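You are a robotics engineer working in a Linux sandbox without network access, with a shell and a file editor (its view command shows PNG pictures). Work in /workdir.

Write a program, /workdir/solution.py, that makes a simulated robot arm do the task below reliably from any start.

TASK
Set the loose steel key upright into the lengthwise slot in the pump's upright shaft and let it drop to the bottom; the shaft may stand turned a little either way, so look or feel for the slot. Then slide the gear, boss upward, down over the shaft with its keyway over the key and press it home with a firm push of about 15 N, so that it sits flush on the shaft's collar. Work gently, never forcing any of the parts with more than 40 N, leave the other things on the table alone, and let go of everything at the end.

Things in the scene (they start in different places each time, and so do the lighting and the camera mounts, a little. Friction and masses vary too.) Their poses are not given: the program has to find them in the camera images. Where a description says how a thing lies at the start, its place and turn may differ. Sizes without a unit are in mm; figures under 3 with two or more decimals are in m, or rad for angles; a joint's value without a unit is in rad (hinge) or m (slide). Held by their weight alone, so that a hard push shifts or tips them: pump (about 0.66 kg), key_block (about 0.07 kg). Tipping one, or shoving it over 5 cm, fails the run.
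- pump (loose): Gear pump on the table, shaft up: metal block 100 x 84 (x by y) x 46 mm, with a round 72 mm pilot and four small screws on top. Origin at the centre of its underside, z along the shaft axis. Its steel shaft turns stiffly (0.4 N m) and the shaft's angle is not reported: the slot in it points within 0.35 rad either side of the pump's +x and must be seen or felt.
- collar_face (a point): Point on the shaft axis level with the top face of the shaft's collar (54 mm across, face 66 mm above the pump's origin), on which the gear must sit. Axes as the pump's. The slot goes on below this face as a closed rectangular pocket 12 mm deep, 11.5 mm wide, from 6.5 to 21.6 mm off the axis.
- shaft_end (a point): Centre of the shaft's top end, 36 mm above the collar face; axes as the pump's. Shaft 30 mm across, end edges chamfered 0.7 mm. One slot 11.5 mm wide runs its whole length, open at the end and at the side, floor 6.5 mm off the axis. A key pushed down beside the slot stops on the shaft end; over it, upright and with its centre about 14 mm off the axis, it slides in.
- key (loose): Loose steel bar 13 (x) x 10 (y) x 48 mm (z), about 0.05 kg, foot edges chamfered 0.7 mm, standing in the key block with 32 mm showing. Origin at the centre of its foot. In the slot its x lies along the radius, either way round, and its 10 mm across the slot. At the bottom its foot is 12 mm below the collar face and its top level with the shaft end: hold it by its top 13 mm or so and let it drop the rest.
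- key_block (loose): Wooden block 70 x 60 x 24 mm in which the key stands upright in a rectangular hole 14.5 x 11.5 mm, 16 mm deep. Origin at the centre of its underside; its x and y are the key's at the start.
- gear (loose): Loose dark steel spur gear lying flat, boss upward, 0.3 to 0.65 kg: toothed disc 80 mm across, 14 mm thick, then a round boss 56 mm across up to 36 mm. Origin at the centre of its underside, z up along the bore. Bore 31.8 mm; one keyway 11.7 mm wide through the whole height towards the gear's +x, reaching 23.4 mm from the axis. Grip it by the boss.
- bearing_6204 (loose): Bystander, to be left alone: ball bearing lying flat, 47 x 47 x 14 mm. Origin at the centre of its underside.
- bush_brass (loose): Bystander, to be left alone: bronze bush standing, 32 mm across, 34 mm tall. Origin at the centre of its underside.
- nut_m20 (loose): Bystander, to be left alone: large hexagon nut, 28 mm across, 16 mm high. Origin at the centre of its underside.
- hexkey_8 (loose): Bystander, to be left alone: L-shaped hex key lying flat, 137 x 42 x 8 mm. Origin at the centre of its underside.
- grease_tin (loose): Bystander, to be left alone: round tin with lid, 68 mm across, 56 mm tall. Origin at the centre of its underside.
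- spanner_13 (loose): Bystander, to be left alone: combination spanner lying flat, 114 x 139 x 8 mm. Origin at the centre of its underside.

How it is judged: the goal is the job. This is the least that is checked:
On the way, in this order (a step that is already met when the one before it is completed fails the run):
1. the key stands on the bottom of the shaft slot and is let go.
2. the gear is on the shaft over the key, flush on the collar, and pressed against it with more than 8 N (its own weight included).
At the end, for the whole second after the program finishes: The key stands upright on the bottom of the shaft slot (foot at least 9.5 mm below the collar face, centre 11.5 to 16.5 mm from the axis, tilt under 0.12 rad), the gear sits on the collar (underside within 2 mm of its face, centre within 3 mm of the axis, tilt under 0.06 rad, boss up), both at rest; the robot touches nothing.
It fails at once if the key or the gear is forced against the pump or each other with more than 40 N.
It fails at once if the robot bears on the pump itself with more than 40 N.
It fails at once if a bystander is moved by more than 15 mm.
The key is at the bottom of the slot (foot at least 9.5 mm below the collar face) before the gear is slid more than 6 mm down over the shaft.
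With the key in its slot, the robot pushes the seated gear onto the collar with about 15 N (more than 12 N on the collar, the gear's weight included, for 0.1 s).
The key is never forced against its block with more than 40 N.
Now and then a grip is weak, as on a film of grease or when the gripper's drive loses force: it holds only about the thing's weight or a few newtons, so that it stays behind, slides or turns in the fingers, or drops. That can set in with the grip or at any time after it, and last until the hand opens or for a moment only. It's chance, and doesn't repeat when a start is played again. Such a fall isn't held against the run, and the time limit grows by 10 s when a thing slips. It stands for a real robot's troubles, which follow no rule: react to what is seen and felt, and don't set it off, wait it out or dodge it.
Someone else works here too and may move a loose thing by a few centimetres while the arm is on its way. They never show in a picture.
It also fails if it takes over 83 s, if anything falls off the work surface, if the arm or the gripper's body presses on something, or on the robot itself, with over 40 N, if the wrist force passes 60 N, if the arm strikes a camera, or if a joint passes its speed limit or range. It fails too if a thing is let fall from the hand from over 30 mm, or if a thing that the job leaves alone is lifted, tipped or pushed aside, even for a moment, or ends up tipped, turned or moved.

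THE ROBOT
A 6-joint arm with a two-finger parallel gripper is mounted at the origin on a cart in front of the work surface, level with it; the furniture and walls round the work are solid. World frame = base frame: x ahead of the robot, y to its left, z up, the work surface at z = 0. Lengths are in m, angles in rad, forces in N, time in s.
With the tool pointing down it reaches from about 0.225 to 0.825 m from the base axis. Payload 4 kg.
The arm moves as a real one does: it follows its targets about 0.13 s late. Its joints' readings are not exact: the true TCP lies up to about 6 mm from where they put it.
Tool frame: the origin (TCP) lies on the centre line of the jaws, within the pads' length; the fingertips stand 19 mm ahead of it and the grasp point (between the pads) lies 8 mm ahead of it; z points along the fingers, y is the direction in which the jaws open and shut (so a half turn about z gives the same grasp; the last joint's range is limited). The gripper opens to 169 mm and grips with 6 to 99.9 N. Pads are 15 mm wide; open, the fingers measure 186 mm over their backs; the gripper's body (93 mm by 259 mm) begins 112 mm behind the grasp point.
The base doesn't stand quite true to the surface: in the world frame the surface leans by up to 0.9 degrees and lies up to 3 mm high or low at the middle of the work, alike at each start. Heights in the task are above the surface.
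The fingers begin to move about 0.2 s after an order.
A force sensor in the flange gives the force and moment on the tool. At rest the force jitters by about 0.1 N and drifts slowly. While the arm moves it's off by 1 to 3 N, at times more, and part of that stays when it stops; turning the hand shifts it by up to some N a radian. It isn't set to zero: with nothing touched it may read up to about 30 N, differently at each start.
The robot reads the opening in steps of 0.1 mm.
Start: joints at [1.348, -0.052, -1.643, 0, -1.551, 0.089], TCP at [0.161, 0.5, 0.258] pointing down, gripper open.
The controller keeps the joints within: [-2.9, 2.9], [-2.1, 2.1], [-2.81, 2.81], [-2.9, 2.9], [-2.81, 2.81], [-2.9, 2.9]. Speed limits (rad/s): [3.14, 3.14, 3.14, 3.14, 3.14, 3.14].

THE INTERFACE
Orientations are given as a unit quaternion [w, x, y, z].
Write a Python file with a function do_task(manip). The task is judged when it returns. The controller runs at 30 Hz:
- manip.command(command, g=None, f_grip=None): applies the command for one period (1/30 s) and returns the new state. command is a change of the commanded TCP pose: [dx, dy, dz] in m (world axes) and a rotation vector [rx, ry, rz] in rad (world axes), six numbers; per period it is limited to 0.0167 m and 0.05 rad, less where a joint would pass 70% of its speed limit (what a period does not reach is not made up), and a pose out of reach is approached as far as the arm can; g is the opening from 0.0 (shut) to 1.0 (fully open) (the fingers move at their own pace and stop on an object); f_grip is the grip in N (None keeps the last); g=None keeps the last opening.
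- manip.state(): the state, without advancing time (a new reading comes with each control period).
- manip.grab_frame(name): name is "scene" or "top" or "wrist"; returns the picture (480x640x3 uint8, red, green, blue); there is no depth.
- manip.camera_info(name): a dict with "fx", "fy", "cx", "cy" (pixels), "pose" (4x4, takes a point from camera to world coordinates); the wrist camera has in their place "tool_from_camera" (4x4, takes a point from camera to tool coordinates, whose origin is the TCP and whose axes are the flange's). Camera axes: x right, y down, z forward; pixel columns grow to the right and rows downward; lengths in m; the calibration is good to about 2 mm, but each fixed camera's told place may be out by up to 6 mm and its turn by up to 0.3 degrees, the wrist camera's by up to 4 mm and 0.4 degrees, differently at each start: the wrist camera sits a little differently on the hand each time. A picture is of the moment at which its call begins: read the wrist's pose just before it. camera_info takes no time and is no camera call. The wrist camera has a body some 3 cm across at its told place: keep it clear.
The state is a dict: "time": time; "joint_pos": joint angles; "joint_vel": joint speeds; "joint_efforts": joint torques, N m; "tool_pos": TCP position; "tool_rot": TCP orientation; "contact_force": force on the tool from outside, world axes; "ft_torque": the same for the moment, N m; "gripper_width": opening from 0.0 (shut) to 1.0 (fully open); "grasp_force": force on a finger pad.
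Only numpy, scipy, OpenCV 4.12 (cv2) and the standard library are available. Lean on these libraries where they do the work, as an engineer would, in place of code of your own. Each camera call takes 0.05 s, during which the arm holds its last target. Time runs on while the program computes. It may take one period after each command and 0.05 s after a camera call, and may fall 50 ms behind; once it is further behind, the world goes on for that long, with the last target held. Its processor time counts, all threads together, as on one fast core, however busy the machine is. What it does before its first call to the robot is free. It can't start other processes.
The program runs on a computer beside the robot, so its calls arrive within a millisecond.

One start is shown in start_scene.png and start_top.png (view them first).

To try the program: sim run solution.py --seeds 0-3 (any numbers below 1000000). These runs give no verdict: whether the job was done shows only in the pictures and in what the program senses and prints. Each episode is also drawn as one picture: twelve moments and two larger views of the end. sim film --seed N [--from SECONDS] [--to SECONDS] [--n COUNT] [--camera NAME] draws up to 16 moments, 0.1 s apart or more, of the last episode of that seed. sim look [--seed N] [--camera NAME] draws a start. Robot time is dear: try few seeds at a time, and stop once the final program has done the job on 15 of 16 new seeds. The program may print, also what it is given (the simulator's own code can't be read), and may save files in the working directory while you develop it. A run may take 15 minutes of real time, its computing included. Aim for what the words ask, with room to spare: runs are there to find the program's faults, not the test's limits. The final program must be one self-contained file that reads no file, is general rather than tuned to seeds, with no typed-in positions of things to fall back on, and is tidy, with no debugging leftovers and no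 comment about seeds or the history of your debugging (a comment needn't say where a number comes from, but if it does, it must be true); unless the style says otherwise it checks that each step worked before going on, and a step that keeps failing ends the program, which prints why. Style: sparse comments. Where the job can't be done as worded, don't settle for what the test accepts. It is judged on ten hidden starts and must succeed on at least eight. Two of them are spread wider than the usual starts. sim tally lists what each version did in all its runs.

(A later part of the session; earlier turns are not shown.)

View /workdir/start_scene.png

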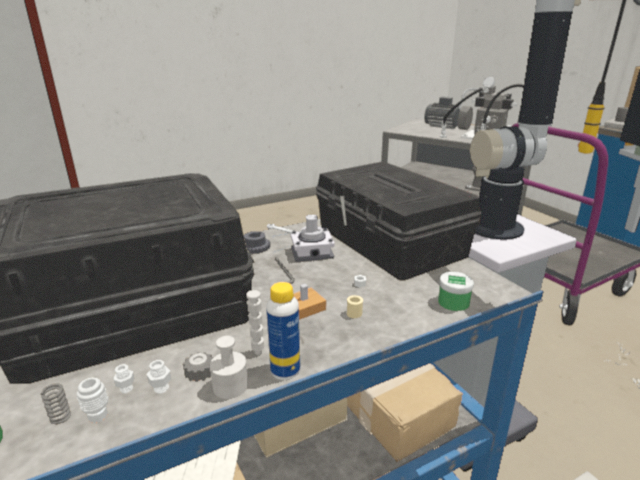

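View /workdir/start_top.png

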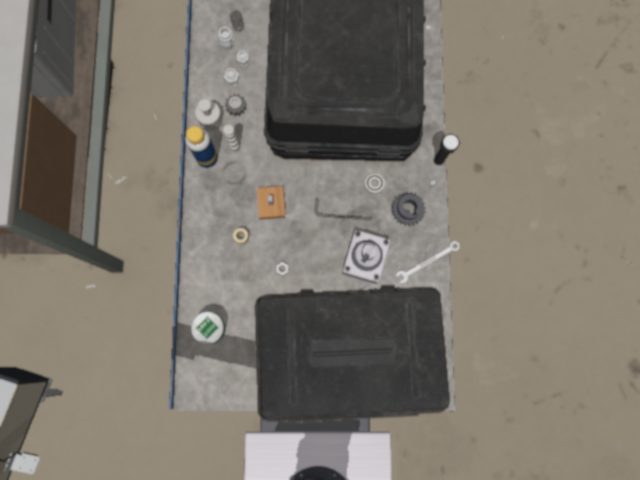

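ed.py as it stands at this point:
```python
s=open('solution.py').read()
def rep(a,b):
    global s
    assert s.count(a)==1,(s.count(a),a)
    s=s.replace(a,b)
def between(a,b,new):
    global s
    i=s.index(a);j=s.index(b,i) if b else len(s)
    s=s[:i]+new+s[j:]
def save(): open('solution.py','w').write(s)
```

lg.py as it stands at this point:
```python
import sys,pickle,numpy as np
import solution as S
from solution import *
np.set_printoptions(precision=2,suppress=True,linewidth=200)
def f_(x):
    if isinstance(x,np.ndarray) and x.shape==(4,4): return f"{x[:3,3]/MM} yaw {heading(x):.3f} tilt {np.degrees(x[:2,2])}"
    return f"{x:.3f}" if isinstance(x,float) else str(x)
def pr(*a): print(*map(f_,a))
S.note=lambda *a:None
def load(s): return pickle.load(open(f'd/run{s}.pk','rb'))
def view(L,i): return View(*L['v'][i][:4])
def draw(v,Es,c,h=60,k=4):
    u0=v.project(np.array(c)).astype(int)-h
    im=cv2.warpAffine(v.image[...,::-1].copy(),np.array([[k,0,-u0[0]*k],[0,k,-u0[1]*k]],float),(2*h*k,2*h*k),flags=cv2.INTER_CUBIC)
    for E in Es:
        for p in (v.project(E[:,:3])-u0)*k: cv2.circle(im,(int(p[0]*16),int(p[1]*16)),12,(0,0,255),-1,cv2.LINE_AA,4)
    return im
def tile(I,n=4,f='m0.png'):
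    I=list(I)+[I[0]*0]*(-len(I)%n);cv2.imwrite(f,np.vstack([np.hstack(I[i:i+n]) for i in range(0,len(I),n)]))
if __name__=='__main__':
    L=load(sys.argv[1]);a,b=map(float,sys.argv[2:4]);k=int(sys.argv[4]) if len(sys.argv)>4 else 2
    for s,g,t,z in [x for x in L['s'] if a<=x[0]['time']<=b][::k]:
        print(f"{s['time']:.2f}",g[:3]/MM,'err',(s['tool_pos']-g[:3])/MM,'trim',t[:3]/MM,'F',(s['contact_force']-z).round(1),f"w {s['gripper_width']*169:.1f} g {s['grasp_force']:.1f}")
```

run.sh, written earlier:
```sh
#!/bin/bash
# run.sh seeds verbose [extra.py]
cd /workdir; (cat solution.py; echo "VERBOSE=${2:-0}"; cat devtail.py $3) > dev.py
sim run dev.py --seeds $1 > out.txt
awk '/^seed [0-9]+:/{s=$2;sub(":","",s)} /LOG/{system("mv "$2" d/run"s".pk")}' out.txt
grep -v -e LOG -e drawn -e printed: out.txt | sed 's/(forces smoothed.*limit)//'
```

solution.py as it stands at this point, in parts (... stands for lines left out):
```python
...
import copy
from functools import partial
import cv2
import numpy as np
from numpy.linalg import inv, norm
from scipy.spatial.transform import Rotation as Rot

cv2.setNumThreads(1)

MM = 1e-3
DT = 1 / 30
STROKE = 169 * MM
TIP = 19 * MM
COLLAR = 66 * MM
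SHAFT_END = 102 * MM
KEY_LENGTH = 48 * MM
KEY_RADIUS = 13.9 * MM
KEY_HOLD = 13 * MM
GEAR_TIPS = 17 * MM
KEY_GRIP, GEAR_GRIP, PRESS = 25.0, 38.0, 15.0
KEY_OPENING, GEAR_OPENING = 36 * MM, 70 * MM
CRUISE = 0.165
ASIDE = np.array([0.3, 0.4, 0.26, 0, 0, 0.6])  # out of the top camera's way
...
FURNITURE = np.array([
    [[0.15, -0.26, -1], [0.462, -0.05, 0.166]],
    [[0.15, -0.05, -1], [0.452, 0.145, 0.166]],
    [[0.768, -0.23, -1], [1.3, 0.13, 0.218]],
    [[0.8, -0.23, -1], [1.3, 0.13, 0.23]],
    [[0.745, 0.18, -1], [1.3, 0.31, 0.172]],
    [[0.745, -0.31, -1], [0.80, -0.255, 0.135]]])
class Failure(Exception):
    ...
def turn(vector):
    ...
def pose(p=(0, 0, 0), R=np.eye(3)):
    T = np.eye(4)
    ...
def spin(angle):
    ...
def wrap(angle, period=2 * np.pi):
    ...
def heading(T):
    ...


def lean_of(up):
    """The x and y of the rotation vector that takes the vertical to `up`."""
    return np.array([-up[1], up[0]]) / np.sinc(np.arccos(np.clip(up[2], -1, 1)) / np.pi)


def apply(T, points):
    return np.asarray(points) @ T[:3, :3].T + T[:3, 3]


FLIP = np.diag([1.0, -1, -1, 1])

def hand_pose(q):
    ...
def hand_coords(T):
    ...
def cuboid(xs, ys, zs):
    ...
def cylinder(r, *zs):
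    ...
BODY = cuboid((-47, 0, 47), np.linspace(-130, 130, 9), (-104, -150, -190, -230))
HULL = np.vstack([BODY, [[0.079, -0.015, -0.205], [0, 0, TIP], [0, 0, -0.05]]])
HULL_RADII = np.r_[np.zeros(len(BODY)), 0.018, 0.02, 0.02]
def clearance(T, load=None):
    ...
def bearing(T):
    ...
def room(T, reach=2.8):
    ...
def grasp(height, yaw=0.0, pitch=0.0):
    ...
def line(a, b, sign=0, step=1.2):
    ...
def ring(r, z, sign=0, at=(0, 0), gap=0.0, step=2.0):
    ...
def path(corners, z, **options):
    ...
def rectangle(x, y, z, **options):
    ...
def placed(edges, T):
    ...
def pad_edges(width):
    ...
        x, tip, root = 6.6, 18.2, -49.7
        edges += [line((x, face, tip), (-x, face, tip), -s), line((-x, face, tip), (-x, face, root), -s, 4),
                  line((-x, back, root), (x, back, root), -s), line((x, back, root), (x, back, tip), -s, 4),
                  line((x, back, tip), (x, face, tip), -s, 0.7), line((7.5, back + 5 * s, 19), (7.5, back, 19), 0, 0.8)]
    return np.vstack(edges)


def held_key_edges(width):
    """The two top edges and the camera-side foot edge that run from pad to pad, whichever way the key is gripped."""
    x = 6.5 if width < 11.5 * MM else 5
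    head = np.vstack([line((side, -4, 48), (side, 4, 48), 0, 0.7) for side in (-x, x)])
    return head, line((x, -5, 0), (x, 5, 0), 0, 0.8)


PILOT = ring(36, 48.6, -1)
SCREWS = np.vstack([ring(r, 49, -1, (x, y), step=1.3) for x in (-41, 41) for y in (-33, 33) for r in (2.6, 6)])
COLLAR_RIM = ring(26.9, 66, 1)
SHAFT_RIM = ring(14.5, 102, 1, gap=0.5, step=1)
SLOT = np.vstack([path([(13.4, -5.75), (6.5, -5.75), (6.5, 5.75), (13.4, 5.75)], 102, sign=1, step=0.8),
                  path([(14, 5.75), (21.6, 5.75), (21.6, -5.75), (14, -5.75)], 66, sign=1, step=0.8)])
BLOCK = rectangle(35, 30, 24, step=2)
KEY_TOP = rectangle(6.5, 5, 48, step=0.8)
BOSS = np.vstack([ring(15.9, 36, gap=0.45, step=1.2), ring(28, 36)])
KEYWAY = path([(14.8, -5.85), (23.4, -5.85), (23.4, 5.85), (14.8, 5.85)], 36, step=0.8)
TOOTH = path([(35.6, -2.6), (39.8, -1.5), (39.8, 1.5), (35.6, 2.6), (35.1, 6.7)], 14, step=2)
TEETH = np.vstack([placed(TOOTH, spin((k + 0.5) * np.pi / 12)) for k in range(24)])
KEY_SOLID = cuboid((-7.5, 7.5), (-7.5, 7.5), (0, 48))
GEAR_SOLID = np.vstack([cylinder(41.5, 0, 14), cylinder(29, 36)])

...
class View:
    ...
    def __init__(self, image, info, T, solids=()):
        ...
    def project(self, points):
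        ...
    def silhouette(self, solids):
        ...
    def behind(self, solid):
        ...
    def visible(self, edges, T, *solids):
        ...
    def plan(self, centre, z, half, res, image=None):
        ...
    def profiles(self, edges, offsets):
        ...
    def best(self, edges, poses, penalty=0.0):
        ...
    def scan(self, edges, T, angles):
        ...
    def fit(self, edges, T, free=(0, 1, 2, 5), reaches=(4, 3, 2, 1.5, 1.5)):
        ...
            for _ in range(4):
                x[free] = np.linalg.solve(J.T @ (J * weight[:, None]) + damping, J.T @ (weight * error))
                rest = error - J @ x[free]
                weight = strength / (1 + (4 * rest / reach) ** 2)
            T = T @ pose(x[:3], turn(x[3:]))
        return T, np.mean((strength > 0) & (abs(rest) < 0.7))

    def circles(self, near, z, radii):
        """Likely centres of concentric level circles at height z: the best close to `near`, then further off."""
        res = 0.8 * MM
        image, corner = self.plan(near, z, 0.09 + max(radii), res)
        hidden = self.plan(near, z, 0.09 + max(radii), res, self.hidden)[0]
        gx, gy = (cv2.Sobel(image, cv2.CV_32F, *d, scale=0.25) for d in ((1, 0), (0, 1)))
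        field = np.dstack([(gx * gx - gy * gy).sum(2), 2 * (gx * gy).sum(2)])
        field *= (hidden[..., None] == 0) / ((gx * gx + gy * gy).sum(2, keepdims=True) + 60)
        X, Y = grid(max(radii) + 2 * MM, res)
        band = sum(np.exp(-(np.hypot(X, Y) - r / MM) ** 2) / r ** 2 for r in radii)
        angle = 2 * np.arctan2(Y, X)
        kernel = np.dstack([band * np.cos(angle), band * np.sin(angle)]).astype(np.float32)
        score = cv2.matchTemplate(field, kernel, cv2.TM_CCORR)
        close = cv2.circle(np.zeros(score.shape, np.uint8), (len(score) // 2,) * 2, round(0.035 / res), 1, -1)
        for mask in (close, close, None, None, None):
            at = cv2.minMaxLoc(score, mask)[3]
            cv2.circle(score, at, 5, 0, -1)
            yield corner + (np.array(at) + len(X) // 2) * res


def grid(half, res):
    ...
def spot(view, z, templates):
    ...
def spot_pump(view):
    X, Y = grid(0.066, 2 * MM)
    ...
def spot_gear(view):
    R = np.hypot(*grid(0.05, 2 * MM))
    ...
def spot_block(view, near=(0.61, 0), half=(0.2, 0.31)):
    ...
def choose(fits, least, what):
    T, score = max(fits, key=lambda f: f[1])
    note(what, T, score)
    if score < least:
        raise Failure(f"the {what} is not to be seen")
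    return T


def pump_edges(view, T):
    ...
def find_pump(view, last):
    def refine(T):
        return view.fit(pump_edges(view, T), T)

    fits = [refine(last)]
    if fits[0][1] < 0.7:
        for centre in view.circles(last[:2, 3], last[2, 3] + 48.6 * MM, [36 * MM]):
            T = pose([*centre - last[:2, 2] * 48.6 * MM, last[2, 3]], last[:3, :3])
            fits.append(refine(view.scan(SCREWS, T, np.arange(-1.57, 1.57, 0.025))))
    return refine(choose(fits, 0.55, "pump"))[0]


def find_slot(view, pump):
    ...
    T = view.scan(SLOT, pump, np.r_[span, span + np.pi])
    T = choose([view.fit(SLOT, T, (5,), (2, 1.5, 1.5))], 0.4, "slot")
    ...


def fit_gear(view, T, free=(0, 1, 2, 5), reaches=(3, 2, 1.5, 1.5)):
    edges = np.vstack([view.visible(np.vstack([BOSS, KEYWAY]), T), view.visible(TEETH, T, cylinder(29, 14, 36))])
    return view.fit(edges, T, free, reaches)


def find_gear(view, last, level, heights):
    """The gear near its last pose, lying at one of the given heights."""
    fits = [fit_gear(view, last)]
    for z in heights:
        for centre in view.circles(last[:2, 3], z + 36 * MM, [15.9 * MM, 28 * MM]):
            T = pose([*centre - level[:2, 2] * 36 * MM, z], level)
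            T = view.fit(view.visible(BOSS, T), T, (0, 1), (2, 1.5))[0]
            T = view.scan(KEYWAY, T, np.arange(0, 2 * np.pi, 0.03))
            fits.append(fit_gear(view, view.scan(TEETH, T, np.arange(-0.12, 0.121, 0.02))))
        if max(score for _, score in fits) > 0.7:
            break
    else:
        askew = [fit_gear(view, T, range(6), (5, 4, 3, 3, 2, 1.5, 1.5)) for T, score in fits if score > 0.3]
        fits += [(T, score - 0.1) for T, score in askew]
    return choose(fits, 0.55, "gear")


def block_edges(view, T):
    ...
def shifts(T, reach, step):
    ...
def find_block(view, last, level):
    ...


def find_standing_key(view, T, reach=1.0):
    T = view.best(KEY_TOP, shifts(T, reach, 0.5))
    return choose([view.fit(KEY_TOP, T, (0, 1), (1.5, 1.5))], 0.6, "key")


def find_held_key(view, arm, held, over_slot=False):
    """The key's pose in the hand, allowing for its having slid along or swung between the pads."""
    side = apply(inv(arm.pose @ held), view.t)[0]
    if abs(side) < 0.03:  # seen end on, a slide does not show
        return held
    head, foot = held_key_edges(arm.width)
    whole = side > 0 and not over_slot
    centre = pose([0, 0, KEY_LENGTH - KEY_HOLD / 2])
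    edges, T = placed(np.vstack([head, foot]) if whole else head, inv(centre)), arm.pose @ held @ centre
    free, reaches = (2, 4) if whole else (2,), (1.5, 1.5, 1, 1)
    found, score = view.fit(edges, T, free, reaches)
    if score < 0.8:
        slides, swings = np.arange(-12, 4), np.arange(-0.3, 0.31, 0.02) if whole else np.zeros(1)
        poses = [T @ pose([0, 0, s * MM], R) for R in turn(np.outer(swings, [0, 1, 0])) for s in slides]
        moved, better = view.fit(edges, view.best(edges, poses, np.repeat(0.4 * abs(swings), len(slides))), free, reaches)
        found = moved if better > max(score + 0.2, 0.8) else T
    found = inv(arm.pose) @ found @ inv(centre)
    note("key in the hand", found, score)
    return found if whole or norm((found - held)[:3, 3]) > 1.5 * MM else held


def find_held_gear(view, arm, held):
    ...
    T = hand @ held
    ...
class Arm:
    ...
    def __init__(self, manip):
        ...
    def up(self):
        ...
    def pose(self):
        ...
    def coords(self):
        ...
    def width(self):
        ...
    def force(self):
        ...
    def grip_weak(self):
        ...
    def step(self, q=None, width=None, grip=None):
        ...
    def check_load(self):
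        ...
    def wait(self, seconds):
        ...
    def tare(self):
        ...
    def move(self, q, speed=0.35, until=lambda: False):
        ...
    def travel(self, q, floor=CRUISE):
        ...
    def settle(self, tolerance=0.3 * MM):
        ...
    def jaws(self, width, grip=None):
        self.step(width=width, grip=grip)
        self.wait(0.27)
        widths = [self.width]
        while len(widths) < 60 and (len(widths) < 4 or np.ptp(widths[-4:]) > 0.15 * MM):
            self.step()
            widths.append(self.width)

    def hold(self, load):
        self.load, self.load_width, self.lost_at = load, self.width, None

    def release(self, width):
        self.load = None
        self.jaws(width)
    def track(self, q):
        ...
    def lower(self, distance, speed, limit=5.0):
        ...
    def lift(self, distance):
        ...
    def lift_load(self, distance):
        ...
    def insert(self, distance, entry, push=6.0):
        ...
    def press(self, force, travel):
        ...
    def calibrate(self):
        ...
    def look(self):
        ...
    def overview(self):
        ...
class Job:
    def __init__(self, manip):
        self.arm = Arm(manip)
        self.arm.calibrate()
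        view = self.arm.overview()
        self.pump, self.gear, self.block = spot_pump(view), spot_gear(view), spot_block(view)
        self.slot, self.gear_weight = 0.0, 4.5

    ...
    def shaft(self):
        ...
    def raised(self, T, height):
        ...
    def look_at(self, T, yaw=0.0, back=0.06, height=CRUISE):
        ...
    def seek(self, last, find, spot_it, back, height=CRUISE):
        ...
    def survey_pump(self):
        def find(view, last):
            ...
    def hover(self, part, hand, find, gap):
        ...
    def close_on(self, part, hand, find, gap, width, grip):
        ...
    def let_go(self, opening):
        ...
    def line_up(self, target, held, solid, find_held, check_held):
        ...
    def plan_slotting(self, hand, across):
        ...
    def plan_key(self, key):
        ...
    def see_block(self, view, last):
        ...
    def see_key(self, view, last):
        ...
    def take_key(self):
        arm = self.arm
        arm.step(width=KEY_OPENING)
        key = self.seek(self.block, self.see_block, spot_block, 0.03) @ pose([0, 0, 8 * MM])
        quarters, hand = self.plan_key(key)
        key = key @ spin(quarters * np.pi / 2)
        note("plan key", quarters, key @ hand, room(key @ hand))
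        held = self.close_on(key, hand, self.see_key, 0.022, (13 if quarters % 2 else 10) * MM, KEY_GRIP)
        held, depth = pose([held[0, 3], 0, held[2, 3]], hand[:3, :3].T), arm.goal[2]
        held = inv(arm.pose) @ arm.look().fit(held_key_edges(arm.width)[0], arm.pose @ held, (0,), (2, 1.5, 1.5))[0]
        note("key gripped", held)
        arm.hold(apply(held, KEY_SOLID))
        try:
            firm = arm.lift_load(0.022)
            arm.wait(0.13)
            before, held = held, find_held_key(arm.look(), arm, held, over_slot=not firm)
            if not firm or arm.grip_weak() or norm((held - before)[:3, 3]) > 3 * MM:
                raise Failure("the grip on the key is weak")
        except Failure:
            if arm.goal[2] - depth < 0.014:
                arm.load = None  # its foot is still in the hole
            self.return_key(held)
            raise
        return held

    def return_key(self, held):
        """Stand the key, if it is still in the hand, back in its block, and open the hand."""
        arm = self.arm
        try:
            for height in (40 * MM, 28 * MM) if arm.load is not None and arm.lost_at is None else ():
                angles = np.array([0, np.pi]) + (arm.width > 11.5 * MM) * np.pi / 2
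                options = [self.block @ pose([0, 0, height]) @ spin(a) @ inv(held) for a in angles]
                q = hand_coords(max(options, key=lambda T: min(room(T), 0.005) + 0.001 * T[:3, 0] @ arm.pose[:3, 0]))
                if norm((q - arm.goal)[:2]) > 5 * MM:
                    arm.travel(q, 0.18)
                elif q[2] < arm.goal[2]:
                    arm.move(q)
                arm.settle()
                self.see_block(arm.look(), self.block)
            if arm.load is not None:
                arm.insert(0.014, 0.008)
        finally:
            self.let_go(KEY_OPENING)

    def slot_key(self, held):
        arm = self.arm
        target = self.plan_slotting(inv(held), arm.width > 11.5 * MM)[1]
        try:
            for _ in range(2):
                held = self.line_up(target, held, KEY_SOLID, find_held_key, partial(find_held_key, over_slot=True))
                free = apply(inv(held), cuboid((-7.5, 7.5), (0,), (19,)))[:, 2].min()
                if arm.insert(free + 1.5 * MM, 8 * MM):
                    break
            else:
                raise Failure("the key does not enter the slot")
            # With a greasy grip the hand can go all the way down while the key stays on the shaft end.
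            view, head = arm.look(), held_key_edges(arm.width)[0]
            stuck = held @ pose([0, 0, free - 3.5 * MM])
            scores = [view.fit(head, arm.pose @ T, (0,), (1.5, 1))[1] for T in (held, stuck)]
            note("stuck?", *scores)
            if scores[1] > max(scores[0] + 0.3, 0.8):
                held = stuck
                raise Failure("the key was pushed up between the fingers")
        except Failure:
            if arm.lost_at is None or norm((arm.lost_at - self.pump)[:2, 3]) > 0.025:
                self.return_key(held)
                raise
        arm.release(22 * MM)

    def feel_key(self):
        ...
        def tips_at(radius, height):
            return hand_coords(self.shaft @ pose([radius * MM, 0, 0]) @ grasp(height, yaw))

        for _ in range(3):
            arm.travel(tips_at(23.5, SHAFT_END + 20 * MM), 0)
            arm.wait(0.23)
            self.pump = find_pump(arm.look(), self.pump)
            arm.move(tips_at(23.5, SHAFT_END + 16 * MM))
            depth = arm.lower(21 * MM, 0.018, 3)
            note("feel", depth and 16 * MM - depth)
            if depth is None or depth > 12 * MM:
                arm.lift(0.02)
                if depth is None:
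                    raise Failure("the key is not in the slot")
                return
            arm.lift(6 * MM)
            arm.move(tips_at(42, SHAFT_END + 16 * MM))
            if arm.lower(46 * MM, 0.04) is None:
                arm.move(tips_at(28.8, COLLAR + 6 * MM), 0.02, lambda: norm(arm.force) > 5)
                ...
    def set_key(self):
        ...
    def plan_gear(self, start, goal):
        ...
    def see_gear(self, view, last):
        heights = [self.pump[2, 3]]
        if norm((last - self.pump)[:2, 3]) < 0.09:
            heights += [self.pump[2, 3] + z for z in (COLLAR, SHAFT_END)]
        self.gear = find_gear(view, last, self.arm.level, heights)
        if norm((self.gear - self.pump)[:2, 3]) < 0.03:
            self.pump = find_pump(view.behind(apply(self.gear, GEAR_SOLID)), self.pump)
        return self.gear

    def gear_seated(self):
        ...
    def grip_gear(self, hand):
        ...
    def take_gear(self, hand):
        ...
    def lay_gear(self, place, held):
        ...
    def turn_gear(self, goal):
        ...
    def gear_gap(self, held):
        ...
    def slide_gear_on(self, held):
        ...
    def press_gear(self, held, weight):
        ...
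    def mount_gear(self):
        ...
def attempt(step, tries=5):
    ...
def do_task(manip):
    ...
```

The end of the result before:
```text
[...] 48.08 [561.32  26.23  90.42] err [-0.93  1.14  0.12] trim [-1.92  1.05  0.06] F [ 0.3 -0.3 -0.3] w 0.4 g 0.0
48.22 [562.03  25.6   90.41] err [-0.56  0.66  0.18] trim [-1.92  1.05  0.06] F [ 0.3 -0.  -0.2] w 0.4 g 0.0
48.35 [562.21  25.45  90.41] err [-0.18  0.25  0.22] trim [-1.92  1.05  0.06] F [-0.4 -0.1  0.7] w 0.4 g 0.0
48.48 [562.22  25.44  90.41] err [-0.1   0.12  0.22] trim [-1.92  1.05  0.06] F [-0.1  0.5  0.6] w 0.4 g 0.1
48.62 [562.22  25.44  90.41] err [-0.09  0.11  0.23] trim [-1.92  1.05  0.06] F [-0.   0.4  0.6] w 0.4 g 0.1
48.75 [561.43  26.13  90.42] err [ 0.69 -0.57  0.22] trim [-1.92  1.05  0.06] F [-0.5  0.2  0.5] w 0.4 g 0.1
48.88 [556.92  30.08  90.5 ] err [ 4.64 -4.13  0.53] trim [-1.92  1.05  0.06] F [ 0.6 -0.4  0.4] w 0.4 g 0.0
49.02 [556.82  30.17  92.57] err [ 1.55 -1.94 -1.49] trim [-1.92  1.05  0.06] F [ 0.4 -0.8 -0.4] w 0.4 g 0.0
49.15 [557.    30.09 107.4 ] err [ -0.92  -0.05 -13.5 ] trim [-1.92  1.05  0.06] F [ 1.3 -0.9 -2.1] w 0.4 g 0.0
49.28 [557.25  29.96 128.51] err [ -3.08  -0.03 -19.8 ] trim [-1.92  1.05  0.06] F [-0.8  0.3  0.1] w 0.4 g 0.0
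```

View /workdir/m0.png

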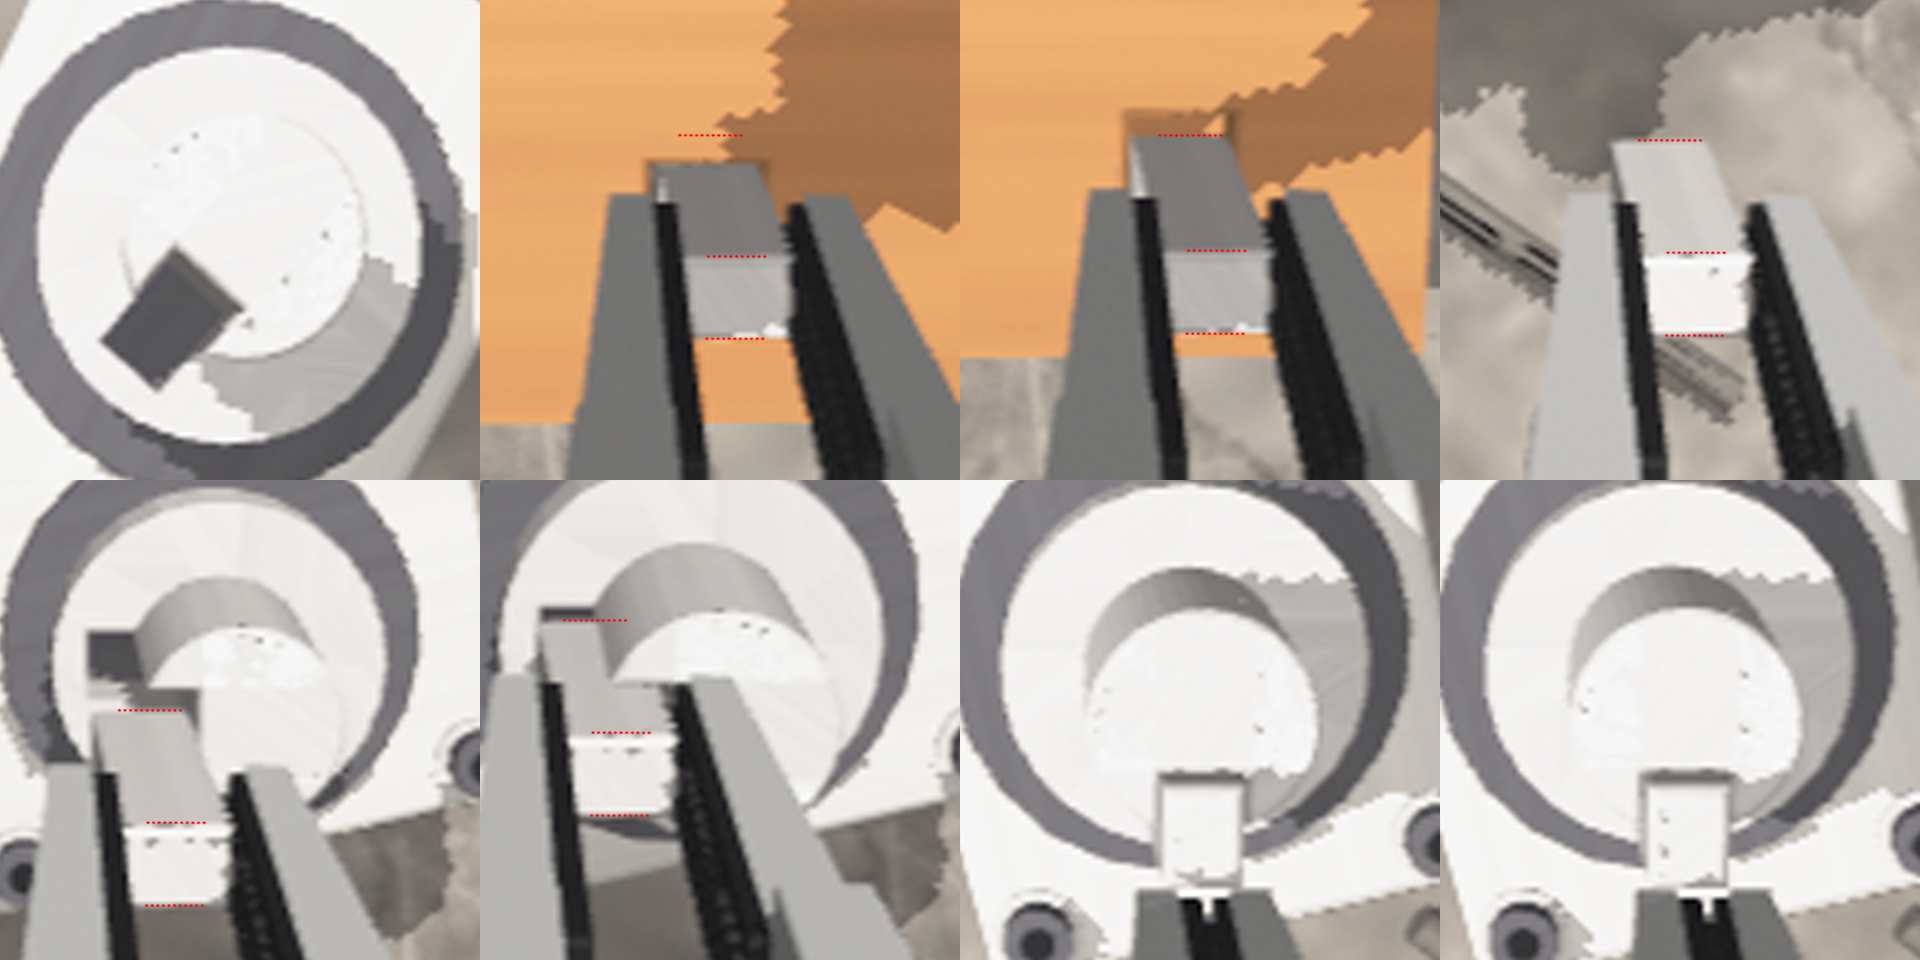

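```bash
cd /workdir; cp solution.py v1.py; cat > e6.py <<'E'
from ed import *
between("def held_key_edges(","PILOT = ring",'''def held_key_edges(width):
    """The top edges that run from pad to pad, and the lower outline of the side that faces the camera."""
    x, y = (6.5, 5) if width < 11.5 * MM else (5, 6.5)
    head = np.vstack([line((side, -4, 48), (side, 4, 48), 0, 0.7) for side in (-x, x)])
    flanks = [line((x, side, 0), (x, side, 16), 0, 3) for side in (-y, y)]
    return head, np.vstack([line((x, -5, 0), (x, 5, 0), 0, 0.8), *flanks])


def lying_key_edges(width):
    """The upper face of the key lying along x, `width` mm wide; its ends count as much as its sides."""
    y, z = width / 2, 23 - width
    return np.vstack([line((-24, s * y, z), (24, s * y, z), 0, 2.5) for s in (-1, 1)]
                     + [line((s * 24, -y, z), (s * 24, y, z), 0, width / 14) for s in (-1, 1)])


''')
rep("(2, 4) if whole else (2,), (1.5, 1.5, 1, 1)","(2, 3, 4) if whole else (2,), (2, 1.5, 1.5, 1, 1)")
rep("tips_at(28.8, COLLAR + 6 * MM), 0.02, lambda: norm(arm.force) > 5","tips_at(27.2, COLLAR + 6 * MM), 0.02, lambda: norm(arm.force) > 4")
between("    def circles(","def grid(",'''    def matches(self, edges, near, z, angles=(0.0,), reach=0.09):
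        """Likely level poses at height z of a flat set of edges: the best close to `near`, then further off."""
        res = 0.8 * MM
        half = round(norm(edges[:, :2], axis=1).max() / res) + 4
        where = near, z + edges[0, 2], reach + half * res, res
        (image, corner), (hidden, _) = self.plan(*where), self.plan(*where, self.hidden)
        gx, gy = (cv2.Sobel(image, cv2.CV_32F, *d, scale=0.25) for d in ((1, 0), (0, 1)))
        field = np.dstack([(gx * gx - gy * gy).sum(2), 2 * (gx * gy).sum(2)])  # doubled angles: no polarity
        field *= (hidden[..., None] == 0) / ((gx * gx + gy * gy).sum(2, keepdims=True) + 60)
        scores = []
        for angle in angles:
            x, y, _, tx, ty = placed(edges, spin(angle)).T[:5]
            kernel = np.zeros((2 * half + 1, 2 * half + 1, 2), np.float32)
            cells = tuple(np.round([y / res + half, x / res + half]).astype(int))
            np.add.at(kernel, cells, np.column_stack([ty * ty - tx * tx, -2 * tx * ty]))
            scores.append(cv2.matchTemplate(field, cv2.GaussianBlur(kernel, (0, 0), 0.9), cv2.TM_CCORR))
        score, which = np.max(scores, axis=0), np.argmax(scores, axis=0)
        close = cv2.circle(np.zeros(score.shape, np.uint8), (len(score) // 2,) * 2, round(0.035 / res), 1, -1)
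        for mask in (close, close, None, None, None):
            at = cv2.minMaxLoc(score, mask)[3]
            cv2.circle(score, at, 8, 0, -1)
            yield pose([*(corner + (np.array(at) + half) * res), z]) @ spin(angles[which[at[::-1]]])


''')
rep('''        for centre in view.circles(last[:2, 3], last[2, 3] + 48.6 * MM, [36 * MM]):
            T = pose([*centre - last[:2, 2] * 48.6 * MM, last[2, 3]], last[:3, :3])
''','''        for T in view.matches(PILOT, last[:2, 3], last[2, 3]):
            T = leaned(T, last[:3, :3], PILOT[0, 2])
''')
rep('''        for centre in view.circles(last[:2, 3], z + 36 * MM, [15.9 * MM, 28 * MM]):
            T = pose([*centre - level[:2, 2] * 36 * MM, z], level)
''','''        for T in view.matches(BOSS, last[:2, 3], z):
            T = leaned(T, level, BOSS[0, 2])
''')
rep("def apply(T",'''def leaned(T, R, height):
    """T turned by R about the point at `height` above its origin."""
    return pose(T[:3, 3] + height * ([0, 0, 1] - R[:, 2]), R @ T[:3, :3])


def apply(T''')
rep("def find_held_key(",'''def find_lying_key(view, near, heights):
    """The key's pose (origin under its middle, x along it) and the width of its upper face in mm."""
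    fits = []
    for z in heights:
        for width in (10, 13):
            edges = lying_key_edges(width)
            for T in view.matches(edges, near, z, np.arange(0, np.pi, 0.08), 0.13):
                T, score = view.fit(edges, T, (0, 1, 5), (2, 1.5, 1.5))
                if len(view.visible(edges, T)) == len(edges):
                    fits.append(((T, width), score))
        if any(score > 0.85 for _, score in fits):
            break
    return choose(fits, 0.7, "fallen key")


def find_swung_key(view, arm, held):
    """The pose in the hand of a key that has swung from `held` (lying) part of the way to upright."""
    centre = pose([0, 0, KEY_LENGTH - KEY_HOLD / 2])
    edges, T = placed(np.vstack(held_key_edges(arm.width)), inv(centre)), held @ centre
    poses = [arm.pose @ pose([x * MM, 0, 1 * MM]) @ T @ pose(R=R)
             for R in turn(np.outer(np.arange(0, 1.65, 0.015), [0, 1, 0])) for x in np.arange(-3, 3.1, 0.5)]
    T = choose([view.fit(edges, view.best(edges, poses), (0, 3, 4), (1.5, 1.5, 1))], 0.6, "key in the hand")
    return inv(arm.pose) @ T @ inv(centre)


def find_held_key(''')
rep("T, score = max(fits, key=lambda f: f[1])","T, score = max(fits, key=lambda f: f[1], default=(None, 0.0))")
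rep("    def hold(self, load):",'''    def pinch(self, force):
        """Ease a grip to less than the least grip force, using the spring in the jaws' position servo."""
        width = self.width + 0.05 * MM
        for _ in range(8):
            self.step(width=width, grip=6)
            self.wait(0.3)
            excess = self.state["grasp_force"] - force
            note("pinch", width / MM, excess)
            if abs(excess) < 0.06:
                break
            width += excess / JAW_STIFFNESS

    def hold(self, load):''')
rep("TIP = 19 * MM\n","JAW_STIFFNESS = 30 / MM\nTIP = 19 * MM\n")
rep('''        key = self.seek(self.block, self.see_block, spot_block, 0.03) @ pose([0, 0, 8 * MM])
''','''        key = self.seek(self.block, self.see_block, spot_block, 0.03) @ pose([0, 0, 8 * MM])
        if self.key_left is not None:
            try:
                find_standing_key(arm.look(), key)
            except Failure:
                return self.raise_key()
''')
rep("        self.slot, self.gear_weight = 0.0, 4.5\n","        self.slot = 0.0\n        self.key_left = None  # the hand's pose when the key last left it\n")
rep('''        finally:
            self.let_go(KEY_OPENING)
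''','''        finally:
            self.key_left = arm.pose if arm.lost_at is None else arm.lost_at
            self.let_go(KEY_OPENING)
''')
rep("        arm.release(22 * MM)\n","        self.key_left = arm.pose\n        arm.release(22 * MM)\n")
rep("    def return_key(",'''    def raise_key(self):
        """Pinch the fallen key's head lightly and lift it, so that it swings up about its foot."""
        arm = self.arm
        fell = self.key_left[:3, 3]
        heights = self.pump[2, 3] + np.array([1, 25, 47]) * MM
        key, width = find_lying_key(self.look_at(self.key_left, back=0.09), fell, heights)
        # The two ends look alike; a key that falls foot first topples away from where it lands.
        key = leaned(key, arm.level, 0.01) @ spin(np.pi * (key[:2, 0] @ (fell - key[:3, 3])[:2] < 0))
        lever = KEY_LENGTH - KEY_HOLD / 2
        hands = [pose([KEY_LENGTH / 2 - lever, 0, 0]) @ grasp(0, 0, pitch) for pitch in (-0.45, -0.3, -0.15, 0, 0.15)]
        hand = max(hands, key=lambda h: min(room(key @ h), 0.005))

        def see(view, last):
            edges = lying_key_edges(width)
            return choose([view.fit(edges, view.best(edges, shifts(last, 6, 0.75)), (0, 1, 5), (2, 1.5))], 0.55, "key")

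        key = self.hover(key, hand, see, 0.025)
        depth = arm.lower(0.033, 0.02, 3)
        note("table", depth, key @ hand)
        if depth is None or depth < 0.019:
            arm.lift(0.04)
            raise Failure("the fingers do not get down beside the fallen key")
        arm.lift(1 * MM)
        arm.jaws(0, KEY_GRIP)
        held = inv(hand) @ pose([KEY_LENGTH / 2, 0, (21 - width) / 2 * MM], turn([0, -np.pi / 2, 0]))
        try:
            if not 9 * MM < arm.width < 14 * MM or arm.grip_weak():
                raise Failure("the grip did not take")
            arm.pinch(0.5)
            start = arm.goal
            for angle in np.linspace(0, 1.45, 55):
                arm.step(start + lever * ((1 - np.cos(angle)) * np.r_[key[:3, 0], 0, 0, 0] + np.sin(angle) * arm.up))
            arm.jaws(0, KEY_GRIP)
            arm.lift(0.02)
            arm.wait(0.2)
            if arm.width < 9 * MM:
                raise Failure("the key slipped out of the fingers")
            held = find_swung_key(arm.look(), arm, held)
            note("swung", held)
        except Failure:
            self.let_go(KEY_OPENING)
            raise
        arm.hold(apply(held, KEY_SOLID))
        return held

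    def return_key(''')
save()
E
python3 e6.py; cat > t11.py <<'E'
from lg import *
import glob,time
sc={}
def nt(w,*a): sc[w]=a
S.note=nt;G=[];P=[]
for s in list(range(3,22)):
    L=load(s)
    for t,i,a in L['n']:
        if a[0]=='gear' and a[1][2,3]<.03 and (a[2]>.5 or s==3):
            T=a[1] if a[2]>.5 else pose([.543,.182,0]);lv=turn([*lean_of(a[1][:3,2]),0])
            try:g=find_gear(view(L,i),pose(T[:3,3]+[.03,-.03,0],lv),lv,[-.001]);G.append((norm((g-T)[:2,3])/MM,sc['gear'][1]))
            except Failure as e:print(s,i,e)
        if a[0]=='pump' and i in(2,7):
            g=find_pump(view(L,i),pose([.03,.03,0])@a[1]@spin(.3));P.append((norm((g-a[1])[:2,3])/MM,sc['pump'][1]))
print(len(G),np.max(G,0),np.min(G,0),np.max(P,0),np.min(P,0))
S.note=lambda w,T,s:pr(w,*T,s)
L=load('ly');n=len(L['v'])
for i in(n-5,n-4,n-3):t=time.time();find_lying_key(view(L,i),[.58,-.09],[-.001,.023]);print(time.time()-t)
find_lying_key(view(load('ly2'),7),[.6,.25],[0,.024])
for s in(16,17,18,19,20,21):
    try:find_lying_key(view(load(s),2),[.58,-.05],[0,.024,.046])
    except Failure:pass
E
python3 t11.py
cat > xE.py <<'E'
_lu=Job.line_up;_c=[0]
def lu(s,target,held,solid,*a):
    if not _c[0]:
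        _c[0]=1;q=s.arm.goal.copy();d=(s.pump-s.block)[:2,3];q[:2]=s.block[:2,3]+d*.42;q[2]=.18;s.arm.travel(q,.18);s.arm.step(width=.011);s.arm.wait(.3);s.arm.step(width=0);s.arm.wait(.4)
    return _lu(s,target,held,solid,*a)
Job.line_up=lu
Job.mount_gear=lambda s:None
E
```

```text
3 10 the gear is not to be seen
3 12 the gear is not to be seen
35 [0.03 0.88] [0.   0.68] [0.   0.99] [0.   0.85]
fallen key [555.97 -87.76  23.  ] yaw -0.017 tilt [0. 0.] 10 0.833
4.369556427001953
fallen key [556.12 -87.72  -1.  ] yaw 3.121 tilt [0. 0.] 10 0.864
2.054018497467041
fallen key [556.68 -89.6   -1.  ] yaw -0.018 tilt [0. 0.] 10 0.788
4.012037754058838
fallen key [575.53 250.13  24.  ] yaw 3.099 tilt [0. 0.] 10 0.970
fallen key [503.42 -23.2   24.  ] yaw 1.572 tilt [0. 0.] 10 0.697
fallen key [593.33 -60.83  46.  ] yaw 3.008 tilt [0. 0.] 13 0.621
fallen key [519.93 -78.76   0.  ] yaw 1.929 tilt [0. 0.] 10 0.652
fallen key [556.61 -51.06  46.  ] yaw 1.132 tilt [0. 0.] 13 0.848
fallen key [654.73  79.74  46.  ] yaw 1.596 tilt [0. 0.] 13 0.621
fallen key [ 663.   -172.96   24.  ] yaw 0.661 tilt [0. 0.] 10 0.773
```

```bash
cd /workdir; cat > e7.py <<'E'
from ed import *
rep("angles=(0.0,), reach=0.09):","angles=(0.0,), reach=0.09, res=0.8 * MM):")
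rep('''        res = 0.8 * MM
        half =''','''        half =''')
rep("(close, close, None, None, None)","[close] * 2 + [None] * 5")
rep("(24, s * y, z), 0, 2.5)","(24, s * y, z), -s, 2.5)");rep("(s * 24, y, z), 0, width / 14)","(s * 24, y, z), s, width / 14)")
rep("view.matches(BOSS, last[:2, 3], z)","view.matches(np.vstack([BORE, BOSS]), last[:2, 3], z)")
rep("BOSS = np.vstack([ring(15.9, 36, gap=0.45, step=1.2), ring(28, 36)])","BORE = ring(15.9, 36, step=1)\nBOSS = np.vstack([ring(15.9, 36, gap=0.45, step=1.2), ring(28, 36)])")
between("def find_gear(","            T = leaned(T, level",'''def find_gear(view, last, level, pump):
    """The gear near its last pose: on the bench or, close to the pump, on the collar or the shaft end."""
    places = [(0.0, view.behind(apply(pump, cylinder(38, 49, 75))))]
    if norm((last - pump)[:2, 3]) < 0.09:
        places += [(COLLAR, view), (SHAFT_END, view)]
    fits = [fit_gear(view, last)]
    for z, part in places:
        for T in part.matches(np.vstack([BORE, BOSS]), last[:2, 3], pump[2, 3] + z):
''')
rep('''        heights = [self.pump[2, 3]]
        if norm((last - self.pump)[:2, 3]) < 0.09:
            heights += [self.pump[2, 3] + z for z in (COLLAR, SHAFT_END)]
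        self.gear = find_gear(view, last, self.arm.level, heights)
''','''        self.gear = find_gear(view, last, self.arm.level, self.pump)
''')
between("def find_lying_key(","def find_swung",'''def fit_lying_key(view, T, reach):
    """The lying key's pose (origin under its middle, x along it), whichever face is up."""
    fits = [view.fit(edges, view.best(edges, shifts(T, reach, 0.75)), (0, 1, 5), (2, 1.5, 1.5))
            for edges in map(lying_key_edges, (10, 13))]
    return max(fits, key=lambda f: f[1])


def find_lying_key(view, near, pump, block):
    fits, bench = [], (pump[2, 3] + block[2, 3]) / 2
    view = view.behind(apply(pump, cylinder(38, 49, 75)))
    for T in view.matches(lying_key_edges(11.5), near, bench, np.arange(0, np.pi, 0.1), 0.13, 1.3 * MM):
        ray = (view.t - T[:3, 3]) / (view.t[2] - bench)
        for support, size in ((block, [0.035, 0.03, 0.024]), (pump, [0.05, 0.042, 0.046])):
            raised = pose(ray * (support[2, 3] + size[2] - bench)) @ T
            if all(abs((inv(support) @ raised)[:2, 3]) < size[:2]):
                T = raised
                break
        fits.append(fit_lying_key(view, T, 1.5))
    return choose(fits, 0.7, "fallen key")


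''')
rep('''        heights = self.pump[2, 3] + np.array([1, 25, 47]) * MM
        key, width = find_lying_key(self.look_at(self.key_left, back=0.09), fell, heights)
''','''        key = find_lying_key(self.look_at(self.key_left, back=0.09), fell, self.pump, self.block)
''')
between("\n        def see(view, last):","        depth = arm.lower(0.033",'''        key = self.hover(key, hand, lambda view, T: choose([fit_lying_key(view, T, 6)], 0.5, "fallen key"), 0.025)
''')
rep("(21 - width) / 2 * MM]","(21 * MM - arm.width) / 2]")
save()
E
python3 e7.py; python3 - <<'E'
s=open('t11.py').read()
s=s.replace("lv,[-.001])","lv,[x[2][1] for x in L['n'] if x[2][0]=='pump'][0])").replace("pr(w,*T,s)","pr(w,T,s)")
s=s.replace("[-.001,.023]","pose([.645,.047,0]),pose([.61,-.181,-.003])").replace("[0,.024])","pose([.565,.09,0]),pose([.6,.25,.001]))").replace("[0,.024,.046]","*[[x[2][1] for x in load(s)['n'] if x[2][0]==k][0] for k in('pump','key block')]")
open('t11.py','w').write(s)
E
python3 t11.py && ./run.sh 20-21 1 xE.py | cut -c1-130
```

```text
37 [0.4  0.88] [0.   0.66] [0.   0.99] [0.   0.85]
fallen key [556.41 -88.53  -1.5 ] yaw -0.016 tilt [0. 0.] 0.758
0.297313928604126
fallen key [556.12 -87.73  -1.5 ] yaw -0.021 tilt [0. 0.] 0.864
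0.31229376792907715
fallen key [556.56 -89.62  -1.5 ] yaw -0.018 tilt [0. 0.] 0.818
0.3511950969696045
fallen key [575.77 250.21  25.  ] yaw 3.101 tilt [0. 0.] 0.939
fallen key [493.81 -79.35  -0.23] yaw 1.563 tilt [0. 0.] 0.530
fallen key [ 528.4  -117.76   -0.64] yaw 3.141 tilt [0. 0.] 0.424
fallen key [562.9  -39.62   0.09] yaw 0.001 tilt [0. 0.] 0.485
fallen key [512.34 -56.73  -0.47] yaw 1.554 tilt [0. 0.] 0.742
fallen key [656.37  45.75  45.57] yaw 1.574 tilt [0. 0.] 0.394
fallen key [593.58 -64.47  -2.17] yaw 0.985 tilt [0. 0.] 0.424
seed 20: ran (25.63 s, 0.45 s of it while the program computed)
  peaks : {'wrist_N': 2.86, 'joint_speed': 0.25}; upsets: ['pump was moved 26 mm at 2.4 s']
      0.0 v0 pair of finger pads [ 0.44  0.42 -2.9 ] yaw -0.001 tilt [0. 0.] 0.8810
      4.2 v2 pump [613.57  63.44  -0.43] yaw 0.024 tilt [0. 0.] 0.8936
      4.2 v2 slot [612.88  64.84  -0.61] yaw 3.096 tilt [ 0.8  -1.61] 0.6452
      4.2 v2 slot [612.91  65.04  -0.61] yaw 3.096 tilt [ 0.76 -1.84] 0.6452
      6.0 v3 key block [622.12 216.9    0.82] yaw -0.246 tilt [ 0.76 -1.84] 0.8000
      6.0 v3 plan key 0 [622.95 214.9   62.79] yaw -0.246 tilt [-0.76  1.84] 0.0463
      8.2 v4 key block [622.99 216.18   1.65] yaw -0.248 tilt [ 0.76 -1.84] 0.9524
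      8.2 v4 key [623.59 216.48   9.66] yaw -0.248 tilt [ 0.76 -1.84] 0.8929
      9.7 v5 key gripped [ 0.17  0.   54.91] yaw 0.000 tilt [-0. -0.]
     10.5 v6 key in the hand [-0.21  0.3  54.75] yaw 0.000 tilt [ 0.52 -0.41] 0.9773
    Trying again: the part slipped out of the fingers.
     16.2 v7 key block [621.1  217.01   1.21] yaw -0.246 tilt [ 0.76 -1.84] 1.0000
     16.2 v8 key [624.13 218.2    9.22] yaw -0.246 tilt [ 0.76 -1.84] 0.4286
     17.3 v9 fallen key [653.14  85.97  45.39] yaw 1.584 tilt [0. 0.] 0.5455
    Trying again: the fallen key is not to be seen.
     18.5 v10 key block [621.07 217.01   1.04] yaw -0.246 tilt [ 0.76 -1.84] 1.0000
     18.5 v11 key [624.29 218.21   9.04] yaw -0.246 tilt [ 0.76 -1.84] 0.4464
     19.6 v12 fallen key [653.13  85.94  45.39] yaw 1.586 tilt [0. 0.] 0.5303
    Trying again: the fallen key is not to be seen.
     20.8 v13 key block [621.07 217.01   0.99] yaw -0.246 tilt [ 0.76 -1.84] 1.0000
     20.8 v14 key [624.1  218.29   9.  ] yaw -0.246 tilt [ 0.76 -1.84] 0.4643
     21.9 v15 fallen key [601.56 170.06   0.19] yaw 1.617 tilt [0. 0.] 0.4545
    Trying again: the fallen key is not to be seen.
     23.0 v16 key block [621.06 217.01   1.  ] yaw -0.246 tilt [ 0.76 -1.84] 0.9923
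     23.0 v17 key [624.26 218.24   9.  ] yaw -0.246 tilt [ 0.76 -1.84] 0.3571
     24.1 v18 fallen key [653.16  85.97  45.39] yaw 1.590 tilt [0. 0.] 0.5303
    Stopped: the fallen key is not to be seen.
seed 21: ran (27.63 s, 0.38 s of it while the program computed)
  peaks : {'wrist_N': 2.93, 'joint_speed': 0.52}
      0.0 v0 pair of finger pads [ 1.91  0.9  -2.3 ] yaw 0.001 tilt [0. 0.] 0.8095
      4.6 v2 pump [657.12 -12.29  -1.05] yaw -0.408 tilt [0. 0.] 0.9216
      4.6 v2 slot [656.7  -11.23  -0.74] yaw 2.823 tilt [ 0.5  -1.17] 1.0000
      4.6 v2 slot [656.81 -11.55  -1.11] yaw 2.833 tilt [ 0.38 -0.84] 1.0000
      6.5 v3 key block [ 673.66 -219.12   -3.28] yaw 0.662 tilt [ 0.38 -0.84] 0.8125
      6.5 v3 plan key 0 [ 674.07 -220.03   58.71] yaw 0.662 tilt [-0.38  0.84] 0.0214
      8.9 v4 key block [ 673.56 -219.73   -2.83] yaw 0.659 tilt [ 0.38 -0.84] 1.0000
      8.9 v4 key [ 673.59 -219.43    5.17] yaw 0.659 tilt [ 0.38 -0.84] 0.9107
     10.3 v5 key gripped [ 0.12 -0.   54.44] yaw 0.000 tilt [-0. -0.]
     11.2 v6 key in the hand [-0.27 -0.21 54.25] yaw -0.000 tilt [0.54 0.29] 0.9773
    Trying again: the part slipped out of the fingers.
     17.8 v7 key block [ 672.57 -218.56   -3.42] yaw 0.662 tilt [ 0.38 -0.84] 0.8250
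     17.8 v8 key [ 674.19 -219.96    4.55] yaw 0.662 tilt [ 0.38 -0.84] 0.4643
     19.0 v9 fallen key [ 659.46 -181.51   -2.26] yaw 0.660 tilt [0. 0.] 0.4394
    Trying again: the fallen key is not to be seen.
     20.2 v10 key block [ 672.56 -218.58   -3.47] yaw 0.662 tilt [ 0.38 -0.84] 0.8500
     20.2 v11 key [ 674.2  -219.83    4.5 ] yaw 0.662 tilt [ 0.38 -0.84] 0.5179
     21.4 v12 fallen key [ 666.46 -129.98   -2.29] yaw 2.051 tilt [0. 0.] 0.3485
    Trying again: the fallen key is not to be seen.
     22.6 v13 key block [ 672.57 -218.57   -3.43] yaw 0.662 tilt [ 0.38 -0.84] 0.8375
     22.6 v14 key [ 674.16 -219.88    4.54] yaw 0.662 tilt [ 0.38 -0.84] 0.5179
     23.8 v15 fallen key [ 676.44 -205.65   20.57] yaw 0.686 tilt [0. 0.] 0.3485
    Trying again: the fallen key is not to be seen.
     25.0 v16 key block [ 672.57 -218.58   -3.44] yaw 0.662 tilt [ 0.38 -0.84] 0.8375
     25.0 v17 key [ 674.18 -219.84    4.53] yaw 0.662 tilt [ 0.38 -0.84] 0.5179
     26.2 v18 fallen key [ 666.42 -129.78   -2.28] yaw 2.048 tilt [0. 0.] 0.3788
    Stopped: the fallen key is not to be seen.
2 run
```

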